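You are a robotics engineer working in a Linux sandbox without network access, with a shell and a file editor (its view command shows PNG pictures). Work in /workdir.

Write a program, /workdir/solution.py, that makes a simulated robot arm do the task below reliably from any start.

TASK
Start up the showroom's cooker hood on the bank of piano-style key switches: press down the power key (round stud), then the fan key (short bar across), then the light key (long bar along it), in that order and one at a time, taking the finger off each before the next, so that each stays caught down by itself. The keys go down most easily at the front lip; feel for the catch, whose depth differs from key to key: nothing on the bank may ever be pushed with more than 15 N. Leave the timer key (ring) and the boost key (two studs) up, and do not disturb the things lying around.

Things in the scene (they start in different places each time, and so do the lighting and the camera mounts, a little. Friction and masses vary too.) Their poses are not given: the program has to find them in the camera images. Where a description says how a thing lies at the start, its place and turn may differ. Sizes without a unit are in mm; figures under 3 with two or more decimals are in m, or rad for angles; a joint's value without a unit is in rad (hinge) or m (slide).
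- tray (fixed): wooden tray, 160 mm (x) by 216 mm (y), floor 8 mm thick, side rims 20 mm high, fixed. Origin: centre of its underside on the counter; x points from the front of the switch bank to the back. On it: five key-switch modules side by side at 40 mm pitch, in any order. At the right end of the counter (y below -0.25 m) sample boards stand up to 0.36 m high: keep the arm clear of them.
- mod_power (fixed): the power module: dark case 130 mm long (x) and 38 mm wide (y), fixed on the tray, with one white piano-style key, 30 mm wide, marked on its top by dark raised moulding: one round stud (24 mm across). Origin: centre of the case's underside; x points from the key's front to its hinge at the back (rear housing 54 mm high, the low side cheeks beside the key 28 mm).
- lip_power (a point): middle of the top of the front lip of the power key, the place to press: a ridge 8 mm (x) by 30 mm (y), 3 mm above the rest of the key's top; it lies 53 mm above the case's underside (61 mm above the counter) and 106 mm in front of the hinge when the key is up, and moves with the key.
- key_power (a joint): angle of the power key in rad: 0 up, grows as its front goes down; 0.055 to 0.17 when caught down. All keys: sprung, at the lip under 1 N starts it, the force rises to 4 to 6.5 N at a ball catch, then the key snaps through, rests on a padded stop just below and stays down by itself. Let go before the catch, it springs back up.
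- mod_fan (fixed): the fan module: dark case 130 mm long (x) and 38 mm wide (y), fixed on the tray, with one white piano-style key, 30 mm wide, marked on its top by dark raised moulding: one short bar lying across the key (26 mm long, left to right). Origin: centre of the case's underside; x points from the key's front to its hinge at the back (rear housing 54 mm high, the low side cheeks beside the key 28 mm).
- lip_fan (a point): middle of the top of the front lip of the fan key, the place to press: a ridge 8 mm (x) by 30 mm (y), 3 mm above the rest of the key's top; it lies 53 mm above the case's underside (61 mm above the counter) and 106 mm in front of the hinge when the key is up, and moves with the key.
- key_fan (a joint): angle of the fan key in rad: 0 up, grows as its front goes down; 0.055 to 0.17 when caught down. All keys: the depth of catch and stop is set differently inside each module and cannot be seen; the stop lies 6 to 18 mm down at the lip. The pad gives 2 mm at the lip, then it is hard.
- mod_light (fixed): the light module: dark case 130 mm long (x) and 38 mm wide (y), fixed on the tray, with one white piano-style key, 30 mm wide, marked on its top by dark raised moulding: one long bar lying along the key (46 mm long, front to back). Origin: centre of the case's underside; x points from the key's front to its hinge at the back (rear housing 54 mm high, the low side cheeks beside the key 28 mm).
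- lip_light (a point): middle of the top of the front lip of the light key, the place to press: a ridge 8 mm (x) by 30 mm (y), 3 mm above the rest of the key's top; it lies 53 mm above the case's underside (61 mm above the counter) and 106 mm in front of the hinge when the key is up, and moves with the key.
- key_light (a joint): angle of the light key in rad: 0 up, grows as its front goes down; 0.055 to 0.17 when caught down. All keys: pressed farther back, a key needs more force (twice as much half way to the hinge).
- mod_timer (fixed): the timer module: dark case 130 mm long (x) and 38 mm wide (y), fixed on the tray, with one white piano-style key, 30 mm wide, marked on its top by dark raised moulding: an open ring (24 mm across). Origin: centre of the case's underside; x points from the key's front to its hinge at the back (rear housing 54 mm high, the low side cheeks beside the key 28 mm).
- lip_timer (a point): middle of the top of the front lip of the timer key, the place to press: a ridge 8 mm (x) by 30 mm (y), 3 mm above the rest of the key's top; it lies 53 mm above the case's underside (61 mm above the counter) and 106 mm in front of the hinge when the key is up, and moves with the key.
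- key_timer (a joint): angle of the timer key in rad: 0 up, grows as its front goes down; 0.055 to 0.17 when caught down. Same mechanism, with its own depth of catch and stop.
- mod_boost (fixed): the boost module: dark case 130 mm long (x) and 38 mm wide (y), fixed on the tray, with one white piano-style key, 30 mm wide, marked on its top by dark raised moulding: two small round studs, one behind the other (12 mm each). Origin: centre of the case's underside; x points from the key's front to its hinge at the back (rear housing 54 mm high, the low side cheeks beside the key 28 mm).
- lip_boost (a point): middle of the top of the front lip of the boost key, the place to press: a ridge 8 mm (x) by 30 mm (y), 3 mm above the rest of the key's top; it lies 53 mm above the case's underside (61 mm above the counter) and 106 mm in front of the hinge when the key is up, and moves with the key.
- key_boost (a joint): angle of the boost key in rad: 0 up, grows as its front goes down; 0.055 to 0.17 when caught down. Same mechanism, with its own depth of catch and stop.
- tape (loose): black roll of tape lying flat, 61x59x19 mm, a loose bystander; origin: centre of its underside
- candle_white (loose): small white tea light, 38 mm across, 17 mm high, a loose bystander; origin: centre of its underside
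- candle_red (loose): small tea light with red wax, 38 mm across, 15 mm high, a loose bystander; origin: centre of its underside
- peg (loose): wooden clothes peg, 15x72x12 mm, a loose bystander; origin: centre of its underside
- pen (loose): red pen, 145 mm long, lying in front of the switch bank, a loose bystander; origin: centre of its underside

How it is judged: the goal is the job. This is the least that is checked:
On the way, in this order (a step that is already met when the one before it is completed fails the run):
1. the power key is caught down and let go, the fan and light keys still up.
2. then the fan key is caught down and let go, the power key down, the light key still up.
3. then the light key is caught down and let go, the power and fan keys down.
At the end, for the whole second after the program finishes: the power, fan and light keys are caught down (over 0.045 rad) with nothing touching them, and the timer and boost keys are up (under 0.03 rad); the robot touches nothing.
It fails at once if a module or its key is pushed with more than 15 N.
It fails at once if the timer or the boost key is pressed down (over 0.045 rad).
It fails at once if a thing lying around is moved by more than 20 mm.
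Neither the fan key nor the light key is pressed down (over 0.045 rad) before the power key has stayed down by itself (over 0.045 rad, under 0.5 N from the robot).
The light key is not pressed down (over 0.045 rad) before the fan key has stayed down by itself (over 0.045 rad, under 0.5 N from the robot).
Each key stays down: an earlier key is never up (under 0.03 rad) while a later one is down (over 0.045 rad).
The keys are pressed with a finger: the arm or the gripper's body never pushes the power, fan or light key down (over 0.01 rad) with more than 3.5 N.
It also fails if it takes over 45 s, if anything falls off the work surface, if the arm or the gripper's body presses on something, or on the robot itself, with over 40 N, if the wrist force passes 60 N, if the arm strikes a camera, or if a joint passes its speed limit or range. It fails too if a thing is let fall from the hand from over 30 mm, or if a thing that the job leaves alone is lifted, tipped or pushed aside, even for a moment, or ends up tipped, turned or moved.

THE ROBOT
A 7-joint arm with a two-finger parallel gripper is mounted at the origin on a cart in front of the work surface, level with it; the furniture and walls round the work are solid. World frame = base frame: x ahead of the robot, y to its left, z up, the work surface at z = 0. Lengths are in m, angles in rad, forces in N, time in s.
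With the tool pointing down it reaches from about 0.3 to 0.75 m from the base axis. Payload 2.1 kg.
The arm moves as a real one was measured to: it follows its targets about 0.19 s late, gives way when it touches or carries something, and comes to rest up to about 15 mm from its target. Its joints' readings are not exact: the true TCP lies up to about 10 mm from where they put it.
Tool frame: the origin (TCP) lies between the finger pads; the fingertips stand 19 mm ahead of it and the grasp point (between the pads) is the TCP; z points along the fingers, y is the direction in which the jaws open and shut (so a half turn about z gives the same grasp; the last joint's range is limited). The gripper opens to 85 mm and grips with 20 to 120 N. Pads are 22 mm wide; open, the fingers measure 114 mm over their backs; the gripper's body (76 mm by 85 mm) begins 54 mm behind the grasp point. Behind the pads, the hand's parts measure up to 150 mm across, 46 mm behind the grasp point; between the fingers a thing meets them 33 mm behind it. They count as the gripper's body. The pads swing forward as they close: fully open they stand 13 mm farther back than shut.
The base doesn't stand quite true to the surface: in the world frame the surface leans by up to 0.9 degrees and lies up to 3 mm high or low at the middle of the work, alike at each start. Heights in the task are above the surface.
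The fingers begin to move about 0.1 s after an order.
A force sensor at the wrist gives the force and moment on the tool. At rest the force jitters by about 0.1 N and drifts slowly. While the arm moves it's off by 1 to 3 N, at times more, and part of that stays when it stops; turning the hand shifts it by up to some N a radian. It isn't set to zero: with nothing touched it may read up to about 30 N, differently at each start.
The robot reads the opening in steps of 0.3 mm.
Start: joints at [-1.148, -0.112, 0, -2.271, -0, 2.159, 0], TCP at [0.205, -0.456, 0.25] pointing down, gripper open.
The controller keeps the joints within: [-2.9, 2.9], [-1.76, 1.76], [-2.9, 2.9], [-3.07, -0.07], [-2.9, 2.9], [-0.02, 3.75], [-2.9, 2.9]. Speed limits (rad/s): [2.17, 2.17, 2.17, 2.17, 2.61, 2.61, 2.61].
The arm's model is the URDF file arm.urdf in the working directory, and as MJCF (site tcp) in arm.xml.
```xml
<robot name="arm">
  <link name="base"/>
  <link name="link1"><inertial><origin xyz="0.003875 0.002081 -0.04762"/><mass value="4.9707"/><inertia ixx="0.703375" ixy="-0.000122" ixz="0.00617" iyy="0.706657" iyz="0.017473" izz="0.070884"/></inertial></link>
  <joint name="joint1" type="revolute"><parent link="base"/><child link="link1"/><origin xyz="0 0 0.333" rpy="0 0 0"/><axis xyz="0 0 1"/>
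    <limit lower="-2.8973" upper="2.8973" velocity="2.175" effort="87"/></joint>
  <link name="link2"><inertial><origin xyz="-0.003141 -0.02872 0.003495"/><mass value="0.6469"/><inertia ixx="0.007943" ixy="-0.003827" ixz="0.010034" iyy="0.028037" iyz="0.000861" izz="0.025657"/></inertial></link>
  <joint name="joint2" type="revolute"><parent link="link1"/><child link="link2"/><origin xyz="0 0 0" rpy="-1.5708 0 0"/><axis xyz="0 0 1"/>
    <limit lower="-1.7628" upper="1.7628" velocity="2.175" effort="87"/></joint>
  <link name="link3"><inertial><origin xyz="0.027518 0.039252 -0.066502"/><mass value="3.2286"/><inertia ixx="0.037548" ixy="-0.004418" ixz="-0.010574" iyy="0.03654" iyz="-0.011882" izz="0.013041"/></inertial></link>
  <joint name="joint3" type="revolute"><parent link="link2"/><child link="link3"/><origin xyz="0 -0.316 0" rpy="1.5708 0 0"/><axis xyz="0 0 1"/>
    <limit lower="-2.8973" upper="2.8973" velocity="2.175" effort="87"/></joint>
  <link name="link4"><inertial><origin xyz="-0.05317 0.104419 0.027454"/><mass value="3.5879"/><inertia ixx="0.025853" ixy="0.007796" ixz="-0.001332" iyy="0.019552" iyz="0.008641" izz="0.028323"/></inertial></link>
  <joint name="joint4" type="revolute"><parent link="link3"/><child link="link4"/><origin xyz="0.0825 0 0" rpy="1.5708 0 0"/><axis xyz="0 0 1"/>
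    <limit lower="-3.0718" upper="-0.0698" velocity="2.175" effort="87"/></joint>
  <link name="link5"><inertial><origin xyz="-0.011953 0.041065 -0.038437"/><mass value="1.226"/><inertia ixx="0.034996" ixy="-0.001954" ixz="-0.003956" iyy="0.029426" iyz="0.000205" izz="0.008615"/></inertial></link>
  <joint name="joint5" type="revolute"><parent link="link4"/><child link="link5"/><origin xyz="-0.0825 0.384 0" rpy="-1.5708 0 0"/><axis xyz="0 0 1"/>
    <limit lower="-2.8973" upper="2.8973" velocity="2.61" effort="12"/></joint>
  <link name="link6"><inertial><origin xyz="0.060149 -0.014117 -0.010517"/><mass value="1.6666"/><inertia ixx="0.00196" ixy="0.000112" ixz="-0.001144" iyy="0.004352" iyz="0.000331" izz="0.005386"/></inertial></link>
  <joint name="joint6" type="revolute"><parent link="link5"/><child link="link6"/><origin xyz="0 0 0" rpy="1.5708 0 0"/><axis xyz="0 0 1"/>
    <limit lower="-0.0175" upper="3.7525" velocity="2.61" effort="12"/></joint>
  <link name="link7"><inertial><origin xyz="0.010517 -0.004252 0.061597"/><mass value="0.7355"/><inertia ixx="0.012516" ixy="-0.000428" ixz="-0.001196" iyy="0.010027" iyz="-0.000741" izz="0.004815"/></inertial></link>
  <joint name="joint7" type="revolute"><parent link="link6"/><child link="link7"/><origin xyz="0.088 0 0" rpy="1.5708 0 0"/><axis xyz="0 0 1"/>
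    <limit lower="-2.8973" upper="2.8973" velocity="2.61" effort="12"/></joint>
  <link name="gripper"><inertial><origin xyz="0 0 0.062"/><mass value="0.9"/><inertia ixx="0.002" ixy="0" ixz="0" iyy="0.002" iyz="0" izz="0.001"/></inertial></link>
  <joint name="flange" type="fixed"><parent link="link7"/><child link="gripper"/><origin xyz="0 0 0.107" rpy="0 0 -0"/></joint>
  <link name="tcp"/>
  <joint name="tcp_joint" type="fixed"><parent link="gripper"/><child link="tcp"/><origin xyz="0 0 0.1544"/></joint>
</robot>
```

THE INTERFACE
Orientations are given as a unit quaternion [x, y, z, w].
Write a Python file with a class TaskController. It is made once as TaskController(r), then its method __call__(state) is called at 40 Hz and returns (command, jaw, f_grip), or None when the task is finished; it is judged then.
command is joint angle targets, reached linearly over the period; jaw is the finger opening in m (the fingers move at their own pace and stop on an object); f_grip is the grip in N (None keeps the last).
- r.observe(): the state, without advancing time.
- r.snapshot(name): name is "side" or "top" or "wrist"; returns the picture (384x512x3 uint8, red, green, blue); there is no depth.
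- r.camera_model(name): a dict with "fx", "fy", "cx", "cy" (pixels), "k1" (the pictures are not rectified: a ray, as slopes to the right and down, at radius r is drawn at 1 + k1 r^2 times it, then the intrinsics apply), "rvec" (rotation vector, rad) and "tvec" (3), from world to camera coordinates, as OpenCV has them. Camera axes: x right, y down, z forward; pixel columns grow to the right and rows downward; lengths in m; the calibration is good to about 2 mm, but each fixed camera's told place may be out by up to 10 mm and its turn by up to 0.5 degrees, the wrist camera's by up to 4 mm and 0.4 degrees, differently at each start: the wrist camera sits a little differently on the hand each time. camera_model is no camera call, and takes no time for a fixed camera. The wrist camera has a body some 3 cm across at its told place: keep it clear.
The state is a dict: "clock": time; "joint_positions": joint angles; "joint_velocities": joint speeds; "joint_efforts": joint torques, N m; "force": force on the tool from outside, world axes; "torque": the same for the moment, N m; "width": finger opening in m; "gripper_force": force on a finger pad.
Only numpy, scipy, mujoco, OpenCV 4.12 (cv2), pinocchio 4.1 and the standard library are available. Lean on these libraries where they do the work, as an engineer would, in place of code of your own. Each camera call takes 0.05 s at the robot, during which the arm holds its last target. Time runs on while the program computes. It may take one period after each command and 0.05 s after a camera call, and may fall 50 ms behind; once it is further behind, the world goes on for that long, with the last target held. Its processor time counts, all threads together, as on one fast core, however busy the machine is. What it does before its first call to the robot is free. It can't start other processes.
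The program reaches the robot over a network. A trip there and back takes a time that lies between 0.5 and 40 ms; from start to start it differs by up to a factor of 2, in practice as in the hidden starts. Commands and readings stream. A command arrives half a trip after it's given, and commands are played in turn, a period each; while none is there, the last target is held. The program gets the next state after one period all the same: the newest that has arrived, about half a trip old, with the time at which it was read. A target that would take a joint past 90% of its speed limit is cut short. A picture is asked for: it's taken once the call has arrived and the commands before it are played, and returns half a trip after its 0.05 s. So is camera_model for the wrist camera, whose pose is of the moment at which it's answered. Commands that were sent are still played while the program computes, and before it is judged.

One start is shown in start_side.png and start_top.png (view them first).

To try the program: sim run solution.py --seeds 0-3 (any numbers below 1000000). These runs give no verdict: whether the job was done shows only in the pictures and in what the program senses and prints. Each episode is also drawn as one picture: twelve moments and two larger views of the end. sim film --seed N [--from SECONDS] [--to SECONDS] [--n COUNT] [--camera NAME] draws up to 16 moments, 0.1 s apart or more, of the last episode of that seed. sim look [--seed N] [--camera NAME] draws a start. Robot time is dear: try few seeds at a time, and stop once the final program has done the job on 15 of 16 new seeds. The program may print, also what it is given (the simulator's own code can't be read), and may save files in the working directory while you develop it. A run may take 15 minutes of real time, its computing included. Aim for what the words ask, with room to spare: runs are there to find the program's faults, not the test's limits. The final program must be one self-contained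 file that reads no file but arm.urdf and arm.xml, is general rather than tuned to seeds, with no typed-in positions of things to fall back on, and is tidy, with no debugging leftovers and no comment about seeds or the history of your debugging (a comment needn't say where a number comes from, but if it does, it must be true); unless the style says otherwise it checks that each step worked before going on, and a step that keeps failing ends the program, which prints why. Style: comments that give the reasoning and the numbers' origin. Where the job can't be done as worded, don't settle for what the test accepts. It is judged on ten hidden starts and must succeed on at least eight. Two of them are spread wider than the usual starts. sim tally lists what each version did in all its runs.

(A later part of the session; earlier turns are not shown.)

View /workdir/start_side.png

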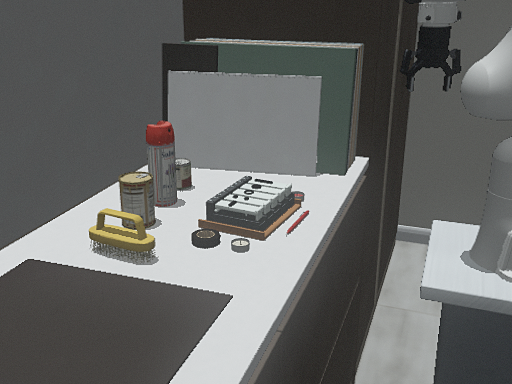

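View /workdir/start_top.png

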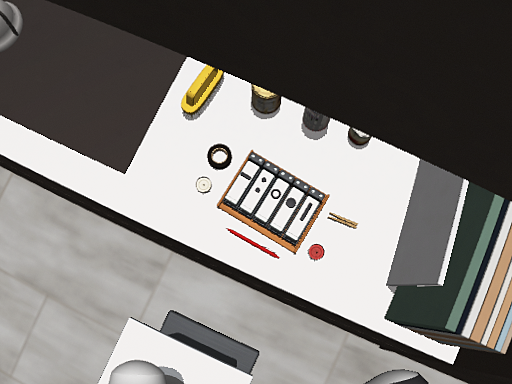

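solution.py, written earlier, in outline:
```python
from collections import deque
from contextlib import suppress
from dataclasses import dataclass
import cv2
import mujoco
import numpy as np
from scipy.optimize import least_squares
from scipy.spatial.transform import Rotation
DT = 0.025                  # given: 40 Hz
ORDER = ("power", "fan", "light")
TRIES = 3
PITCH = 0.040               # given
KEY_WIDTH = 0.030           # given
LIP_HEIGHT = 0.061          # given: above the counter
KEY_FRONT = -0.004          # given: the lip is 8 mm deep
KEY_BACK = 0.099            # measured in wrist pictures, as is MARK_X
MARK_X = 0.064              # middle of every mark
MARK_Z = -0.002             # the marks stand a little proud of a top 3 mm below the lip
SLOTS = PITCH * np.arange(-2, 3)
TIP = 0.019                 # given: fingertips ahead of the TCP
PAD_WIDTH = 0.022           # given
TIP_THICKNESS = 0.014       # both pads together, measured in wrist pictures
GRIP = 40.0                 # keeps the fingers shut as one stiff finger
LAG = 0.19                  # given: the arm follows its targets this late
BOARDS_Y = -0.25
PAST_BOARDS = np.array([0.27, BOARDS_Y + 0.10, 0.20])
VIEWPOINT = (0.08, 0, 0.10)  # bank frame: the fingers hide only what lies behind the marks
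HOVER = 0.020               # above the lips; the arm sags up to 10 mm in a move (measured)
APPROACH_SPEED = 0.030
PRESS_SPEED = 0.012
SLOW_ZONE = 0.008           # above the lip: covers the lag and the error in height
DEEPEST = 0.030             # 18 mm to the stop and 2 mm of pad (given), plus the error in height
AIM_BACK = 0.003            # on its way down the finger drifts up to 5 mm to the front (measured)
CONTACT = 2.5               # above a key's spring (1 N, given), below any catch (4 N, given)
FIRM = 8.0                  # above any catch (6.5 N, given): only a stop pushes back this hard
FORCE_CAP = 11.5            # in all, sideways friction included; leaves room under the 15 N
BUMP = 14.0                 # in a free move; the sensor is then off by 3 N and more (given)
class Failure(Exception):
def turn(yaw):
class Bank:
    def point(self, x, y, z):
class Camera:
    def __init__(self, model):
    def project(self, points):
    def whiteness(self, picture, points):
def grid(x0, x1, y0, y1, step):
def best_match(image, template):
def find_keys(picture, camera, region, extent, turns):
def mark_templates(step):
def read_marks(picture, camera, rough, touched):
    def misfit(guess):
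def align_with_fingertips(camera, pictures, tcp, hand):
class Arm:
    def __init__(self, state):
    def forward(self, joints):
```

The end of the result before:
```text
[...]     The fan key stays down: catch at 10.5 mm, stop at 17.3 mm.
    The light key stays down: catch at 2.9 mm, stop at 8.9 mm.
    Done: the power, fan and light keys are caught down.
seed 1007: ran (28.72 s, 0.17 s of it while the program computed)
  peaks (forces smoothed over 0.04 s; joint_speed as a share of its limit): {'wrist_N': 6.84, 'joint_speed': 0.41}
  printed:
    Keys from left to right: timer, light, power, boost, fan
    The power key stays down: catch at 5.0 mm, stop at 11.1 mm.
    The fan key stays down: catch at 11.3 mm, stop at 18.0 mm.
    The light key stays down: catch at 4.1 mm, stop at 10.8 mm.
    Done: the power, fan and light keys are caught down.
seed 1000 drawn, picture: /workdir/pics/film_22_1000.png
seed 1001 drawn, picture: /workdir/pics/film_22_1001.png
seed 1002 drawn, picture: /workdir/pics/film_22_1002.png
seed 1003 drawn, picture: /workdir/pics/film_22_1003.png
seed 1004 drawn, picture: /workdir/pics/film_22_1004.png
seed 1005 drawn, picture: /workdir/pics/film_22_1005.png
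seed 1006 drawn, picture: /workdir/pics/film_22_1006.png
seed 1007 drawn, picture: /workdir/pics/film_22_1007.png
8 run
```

```bash
cd /workdir; sim run solution.py --seeds 1008-1015 | tee dev/r2.txt
for s in $(seq 1000 1015); do sim look --seed $s --camera top; done | awk '{print $2}' > dev/l.txt
python - <<'E'
import cv2,numpy as np,glob
L=[l.strip() for l in open('dev/l.txt')]
for part in (0,1):
    rows=[]
    for i in range(8*part,8*part+8):
        s=1000+i; f=cv2.imread(glob.glob(f'pics/film_*_{s}.png')[0])
        w=cv2.resize(f[675+160:675+340,90:470],(633,300),interpolation=cv2.INTER_CUBIC)
        cv2.putText(w,str(s),(5,20),0,.7,(255,0,0),2)
        t0=cv2.resize(cv2.imread(L[i]),(600,450))[100:400,130:510]; t1=f[675+100:675+400,730:1110]
        rows.append(np.hstack([t0,t1,w]))
    cv2.imwrite(f'dev/e{part}.png',np.vstack(rows))
E
```

View /workdir/dev/e0.png

View /workdir/dev/e1.png

```text
seed 1008: ran (30.04 s, 0.17 s of it while the program computed)
  peaks (forces smoothed over 0.04 s; joint_speed as a share of its limit): {'wrist_N': 7.02, 'joint_speed': 0.43}
  printed:
    Keys from left to right: light, power, boost, timer, fan
    The power key stays down: catch at 5.6 mm, stop at 12.3 mm.
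    The fan key stays down: catch at 14.8 mm, stop at 21.6 mm.
    The light key stays down: catch at 8.3 mm, stop at 14.5 mm.
    Done: the power, fan and light keys are caught down.
seed 1009: ran (29.05 s, 0.16 s of it while the program computed)
  peaks (forces smoothed over 0.04 s; joint_speed as a share of its limit): {'wrist_N': 7.17, 'joint_speed': 0.4}
  printed:
    Keys from left to right: light, boost, timer, power, fan
    The power key stays down: catch at 1.8 mm, stop at 8.3 mm.
    The fan key stays down: catch at 10.3 mm, stop at 16.9 mm.
    The light key stays down: catch at 6.8 mm, stop at 13.0 mm.
    Done: the power, fan and light keys are caught down.
seed 1010: ran (28.25 s, 0.17 s of it while the program computed)
  peaks (forces smoothed over 0.04 s; joint_speed as a share of its limit): {'wrist_N': 7.12, 'joint_speed': 0.41}
  printed:
    Keys from left to right: light, boost, fan, timer, power
    The power key stays down: catch at 1.5 mm, stop at 7.8 mm.
    The fan key stays down: catch at 10.1 mm, stop at 16.3 mm.
    The light key stays down: catch at 9.1 mm, stop at 15.4 mm.
    Done: the power, fan and light keys are caught down.
seed 1011: ran (28.53 s, 0.17 s of it while the program computed)
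  peaks (forces smoothed over 0.04 s; joint_speed as a share of its limit): {'wrist_N': 7.16, 'joint_speed': 0.45}
  printed:
    Keys from left to right: fan, power, light, timer, boost
    The power key stays down: catch at 1.5 mm, stop at 7.6 mm.
    The fan key stays down: catch at 8.9 mm, stop at 15.4 mm.
    The light key stays down: catch at 4.8 mm, stop at 11.0 mm.
    Done: the power, fan and light keys are caught down.
seed 1012: ran (28.79 s, 0.15 s of it while the program computed)
  peaks (forces smoothed over 0.04 s; joint_speed as a share of its limit): {'wrist_N': 6.89, 'joint_speed': 0.42}
  printed:
    Keys from left to right: boost, power, light, timer, fan
    The power key stays down: catch at 4.5 mm, stop at 11.1 mm.
    The fan key stays down: catch at 10.6 mm, stop at 17.4 mm.
    The light key stays down: catch at 5.7 mm, stop at 12.2 mm.
    Done: the power, fan and light keys are caught down.
seed 1013: ran (29.88 s, 0.16 s of it while the program computed)
  peaks (forces smoothed over 0.04 s; joint_speed as a share of its limit): {'wrist_N': 6.93, 'joint_speed': 0.41}
  printed:
    Keys from left to right: light, fan, timer, boost, power
    The power key stays down: catch at 3.4 mm, stop at 9.8 mm.
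    The fan key stays down: catch at 13.1 mm, stop at 19.8 mm.
    The light key stays down: catch at 6.5 mm, stop at 12.4 mm.
    Done: the power, fan and light keys are caught down.
seed 1014: ran (28.36 s, 0.16 s of it while the program computed)
  peaks (forces smoothed over 0.04 s; joint_speed as a share of its limit): {'wrist_N': 6.78, 'joint_speed': 0.39}
  printed:
    Keys from left to right: light, boost, power, fan, timer
    The power key stays down: catch at 2.9 mm, stop at 9.4 mm.
    The fan key stays down: catch at 11.8 mm, stop at 18.0 mm.
    The light key stays down: catch at 5.4 mm, stop at 11.5 mm.
    Done: the power, fan and light keys are caught down.
seed 1015: ran (28.83 s, 0.16 s of it while the program computed)
  peaks (forces smoothed over 0.04 s; joint_speed as a share of its limit): {'wrist_N': 6.68, 'joint_speed': 0.41}
  printed:
    Keys from left to right: power, fan, boost, timer, light
    The power key stays down: catch at 4.2 mm, stop at 10.5 mm.
    The fan key stays down: catch at 11.6 mm, stop at 18.2 mm.
    The light key stays down: catch at 10.9 mm, stop at 17.7 mm.
    Done: the power, fan and light keys are caught down.
seed 1008 drawn, picture: /workdir/pics/film_30_1008.png
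seed 1009 drawn, picture: /workdir/pics/film_30_1009.png
seed 1010 drawn, picture: /workdir/pics/film_30_1010.png
seed 1011 drawn, picture: /workdir/pics/film_30_1011.png
seed 1012 drawn, picture: /workdir/pics/film_30_1012.png
seed 1013 drawn, picture: /workdir/pics/film_30_1013.png
seed 1014 drawn, picture: /workdir/pics/film_30_1014.png
seed 1015 drawn, picture: /workdir/pics/film_30_1015.png
8 run
```

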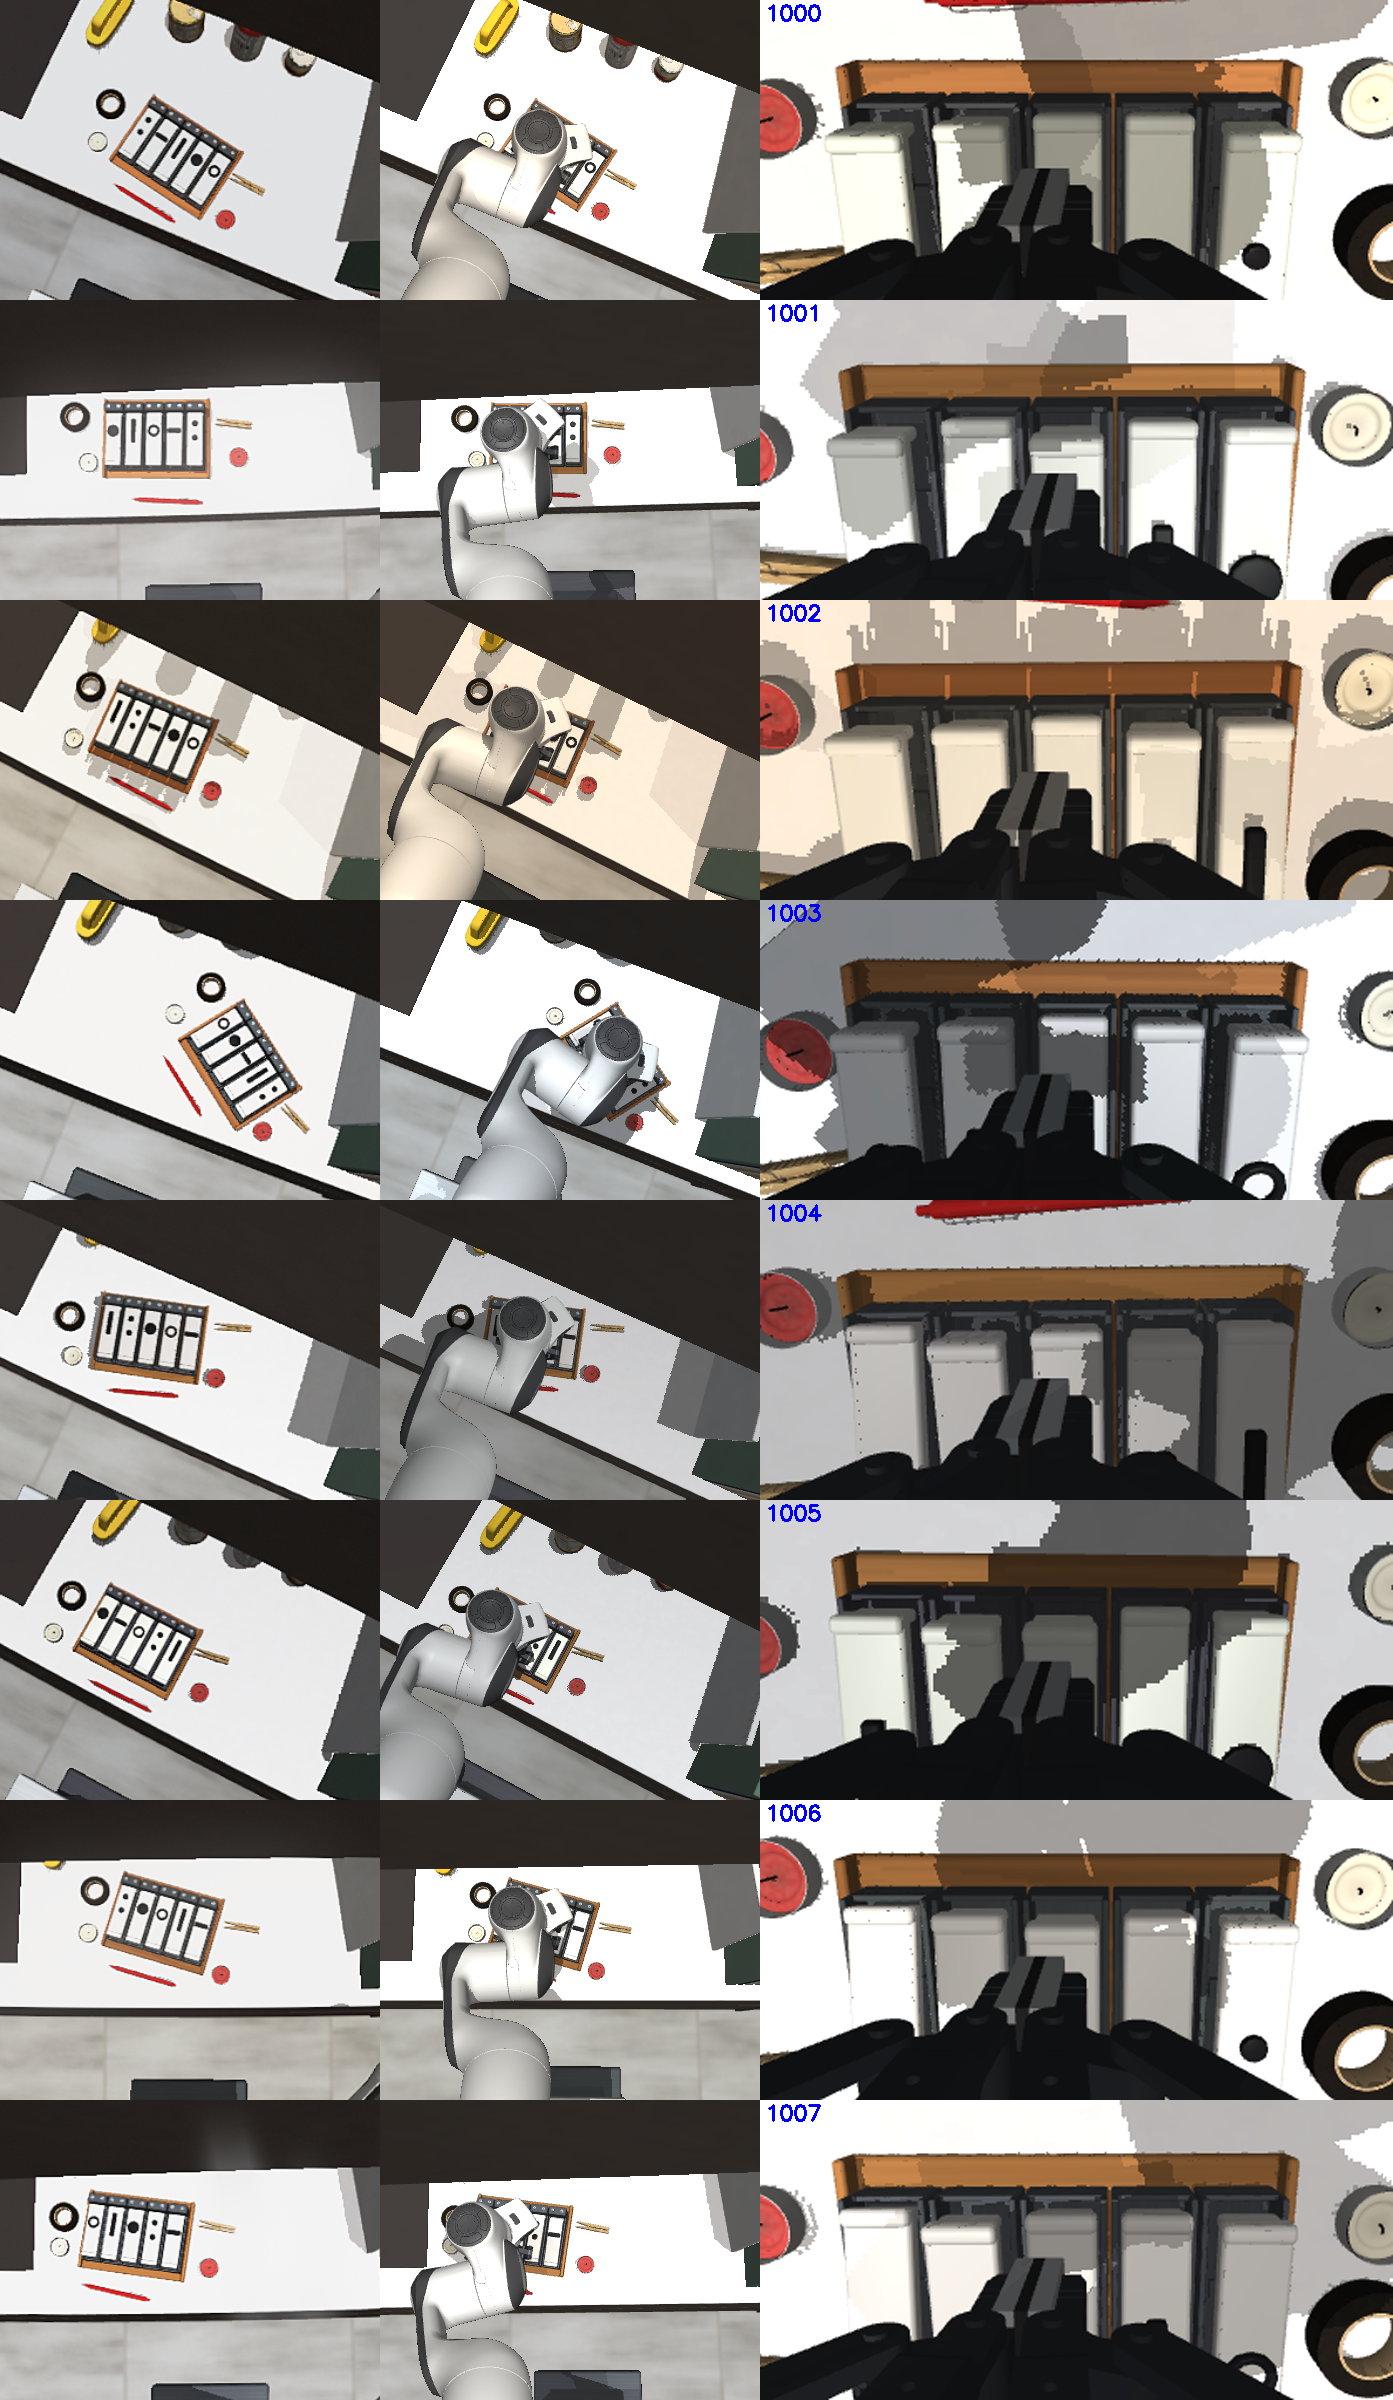

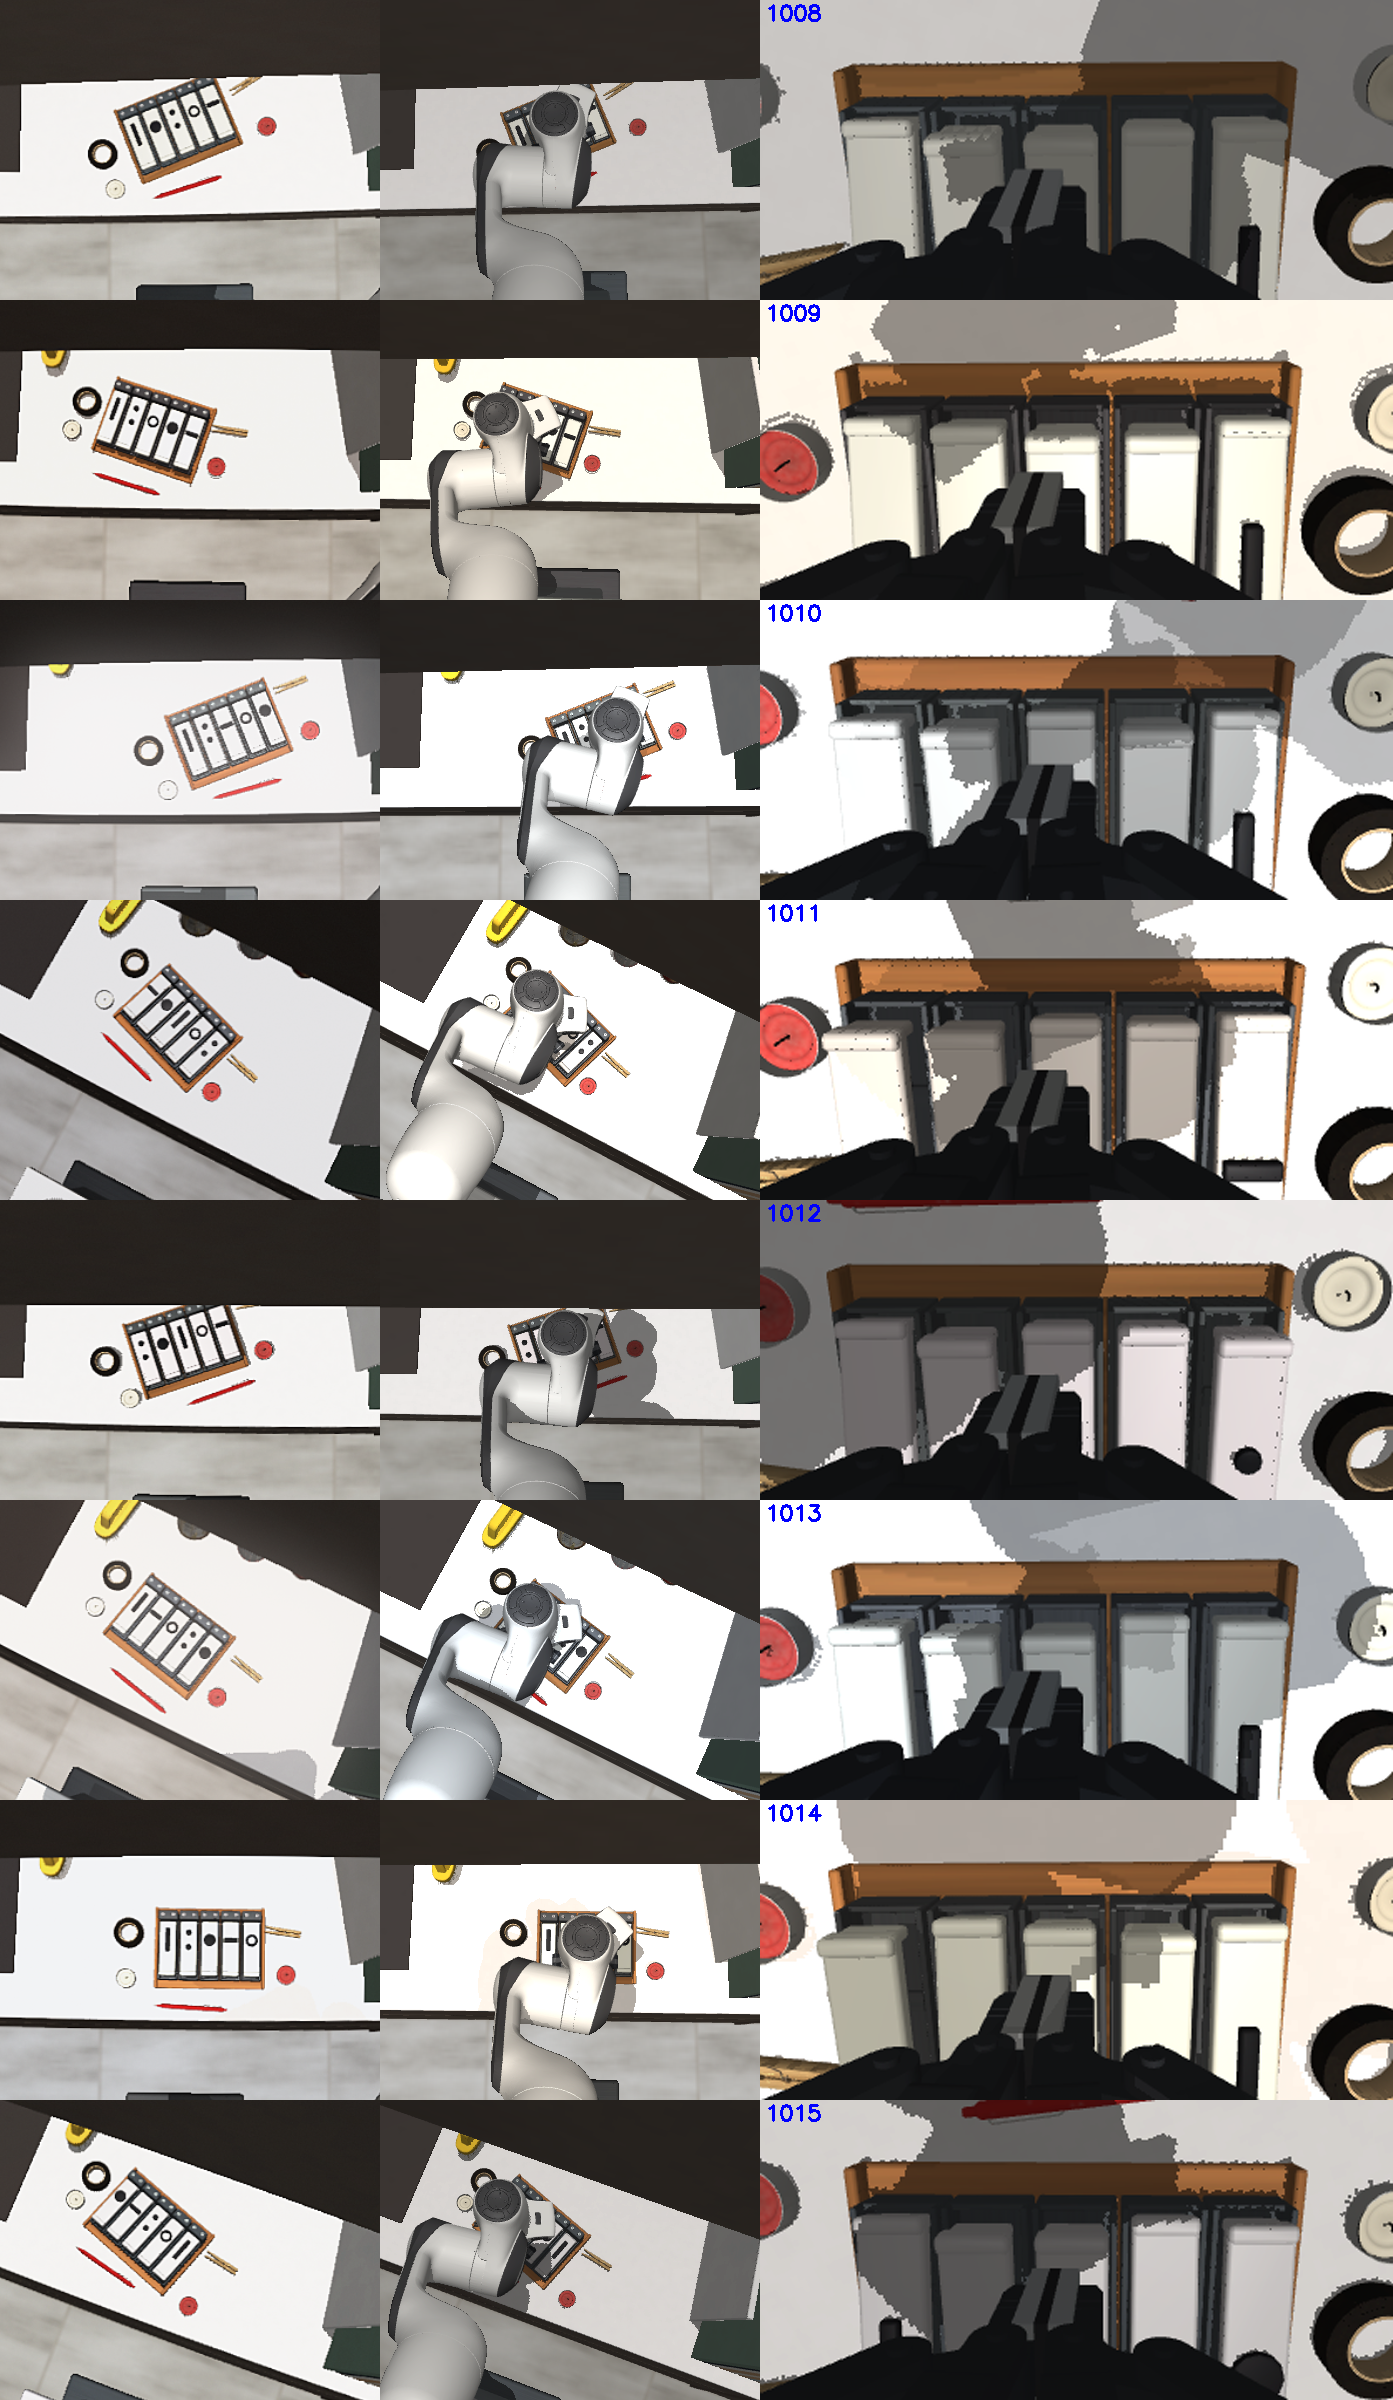

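```bash
cd /workdir; sim film --seed 1005 --from 13 --to 19 --n 12 --camera wrist; cat > dev/occ.py <<'E'
import sys;sys.path.insert(0,'.')
import solution as S, numpy as np, cv2, pickle, glob
T=[(lambda d:(d['top'],d['top_m']))(pickle.load(open(f,'rb'))) for f in sorted(glob.glob('dev/p0_*'))]
for f in sorted(glob.glob('dev/p2_*')):
    d=pickle.load(open(f,'rb')); p=d[1][0]; T.append(tuple(p[1:]) if len(d)>2 else p[:2])
F=lambda im,c:S.find_keys(im,c,S.Bank(np.array([0,0,.061]),0.),(.3,.75,-.25,.35),np.radians(np.arange(-60,61,3)))
for im,m in T:
    c=S.Camera(m); b=F(im,c); o=[]
    for vis in (.08,.06,.045,.03):
        ys=np.linspace(-.4,.4,20); x=b.origin[0]+vis
        P=np.r_[np.c_[0*ys+x,ys,0*ys+.06],np.c_[0*ys+.9,ys[::-1],0*ys+.06]]
        i2=im.copy(); cv2.fillPoly(i2,[c.project(P).astype('i4')],(35,31,28)); b2=F(i2,c)
        o.append('%3.0fmm/%2.0fdeg'%(1e3*np.linalg.norm(b2.origin-b.origin),abs(np.degrees(b2.yaw-b.yaw))))
    print(o)
E
python dev/occ.py; sim tally
```

```text
picture: /workdir/pics/part_0_1005.png
['  8mm/ 0deg', '  8mm/ 0deg', ' 65mm/ 3deg', ' 67mm/ 0deg']
['  2mm/ 0deg', '  8mm/ 0deg', ' 38mm/ 3deg', '461mm/12deg']
['  4mm/ 0deg', '  9mm/ 3deg', '  4mm/ 0deg', '133mm/ 9deg']
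['  0mm/ 0deg', '  0mm/ 0deg', ' 39mm/ 0deg', ' 39mm/ 3deg']
['  3mm/ 0deg', ' 11mm/ 0deg', ' 39mm/ 3deg', ' 60mm/ 0deg']
['  5mm/ 3deg', '  6mm/ 0deg', ' 41mm/ 0deg', ' 74mm/ 9deg']
['  2mm/ 0deg', '  8mm/ 0deg', ' 38mm/ 3deg', '461mm/12deg']
['  8mm/ 0deg', '  8mm/ 0deg', ' 65mm/ 3deg', ' 67mm/ 0deg']
['  0mm/ 0deg', ' 40mm/ 0deg', ' 39mm/ 3deg', '425mm/18deg']
['  0mm/ 0deg', ' 10mm/ 0deg', ' 41mm/ 0deg', ' 72mm/ 6deg']
['  2mm/ 0deg', '  8mm/ 0deg', '  8mm/ 0deg', '412mm/18deg']
[' 10mm/ 0deg', ' 10mm/ 0deg', ' 66mm/ 6deg', '277mm/ 6deg']
['  0mm/ 0deg', ' 40mm/ 0deg', ' 39mm/ 3deg', '425mm/18deg']
version 1, dev/probe0.py: 4 runs, on seeds 0-3; peak wrist force 0 N, highest fall 0 mm, largest shift of a thing to be left alone 0 mm
version 2, dev/probe1.py: 1 runs, on seeds 22; peak wrist force 1 N, highest fall 0 mm, largest shift of a thing to be left alone 0 mm
version 3, dev/probe2.py: 1 runs, on seeds 20; peak wrist force 11 N, highest fall 0 mm, largest shift of a thing to be left alone 0 mm
version 4, dev/logged.py: 3 runs, on seeds 1,3,21; peak wrist force 7 N, highest fall 0 mm, largest shift of a thing to be left alone 0 mm
version 5, dev/fault.py: 1 runs, on seeds 33; peak wrist force 8 N, highest fall 0 mm, largest shift of a thing to be left alone 0 mm
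version 6, dev/logged.py: 3 runs, on seeds 11,25,29; peak wrist force 7 N, highest fall 0 mm, largest shift of a thing to be left alone 0 mm
version 7, dev/fault.py: 1 runs, on seeds 33; peak wrist force 9 N, highest fall 0 mm, largest shift of a thing to be left alone 0 mm
version 8, solution.py as it stands: 16 runs, on seeds 1000-1015; peak wrist force 7 N, highest fall 0 mm, largest shift of a thing to be left alone 0 mm
```

View /workdir/pics/part_0_1005.png

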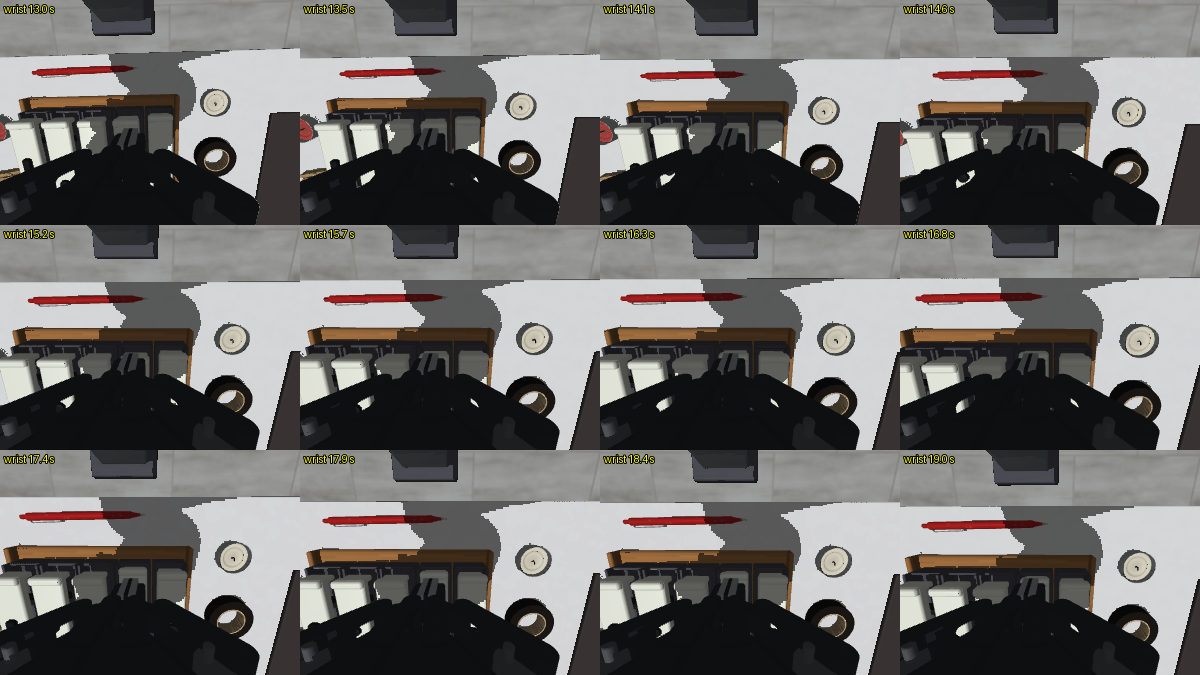

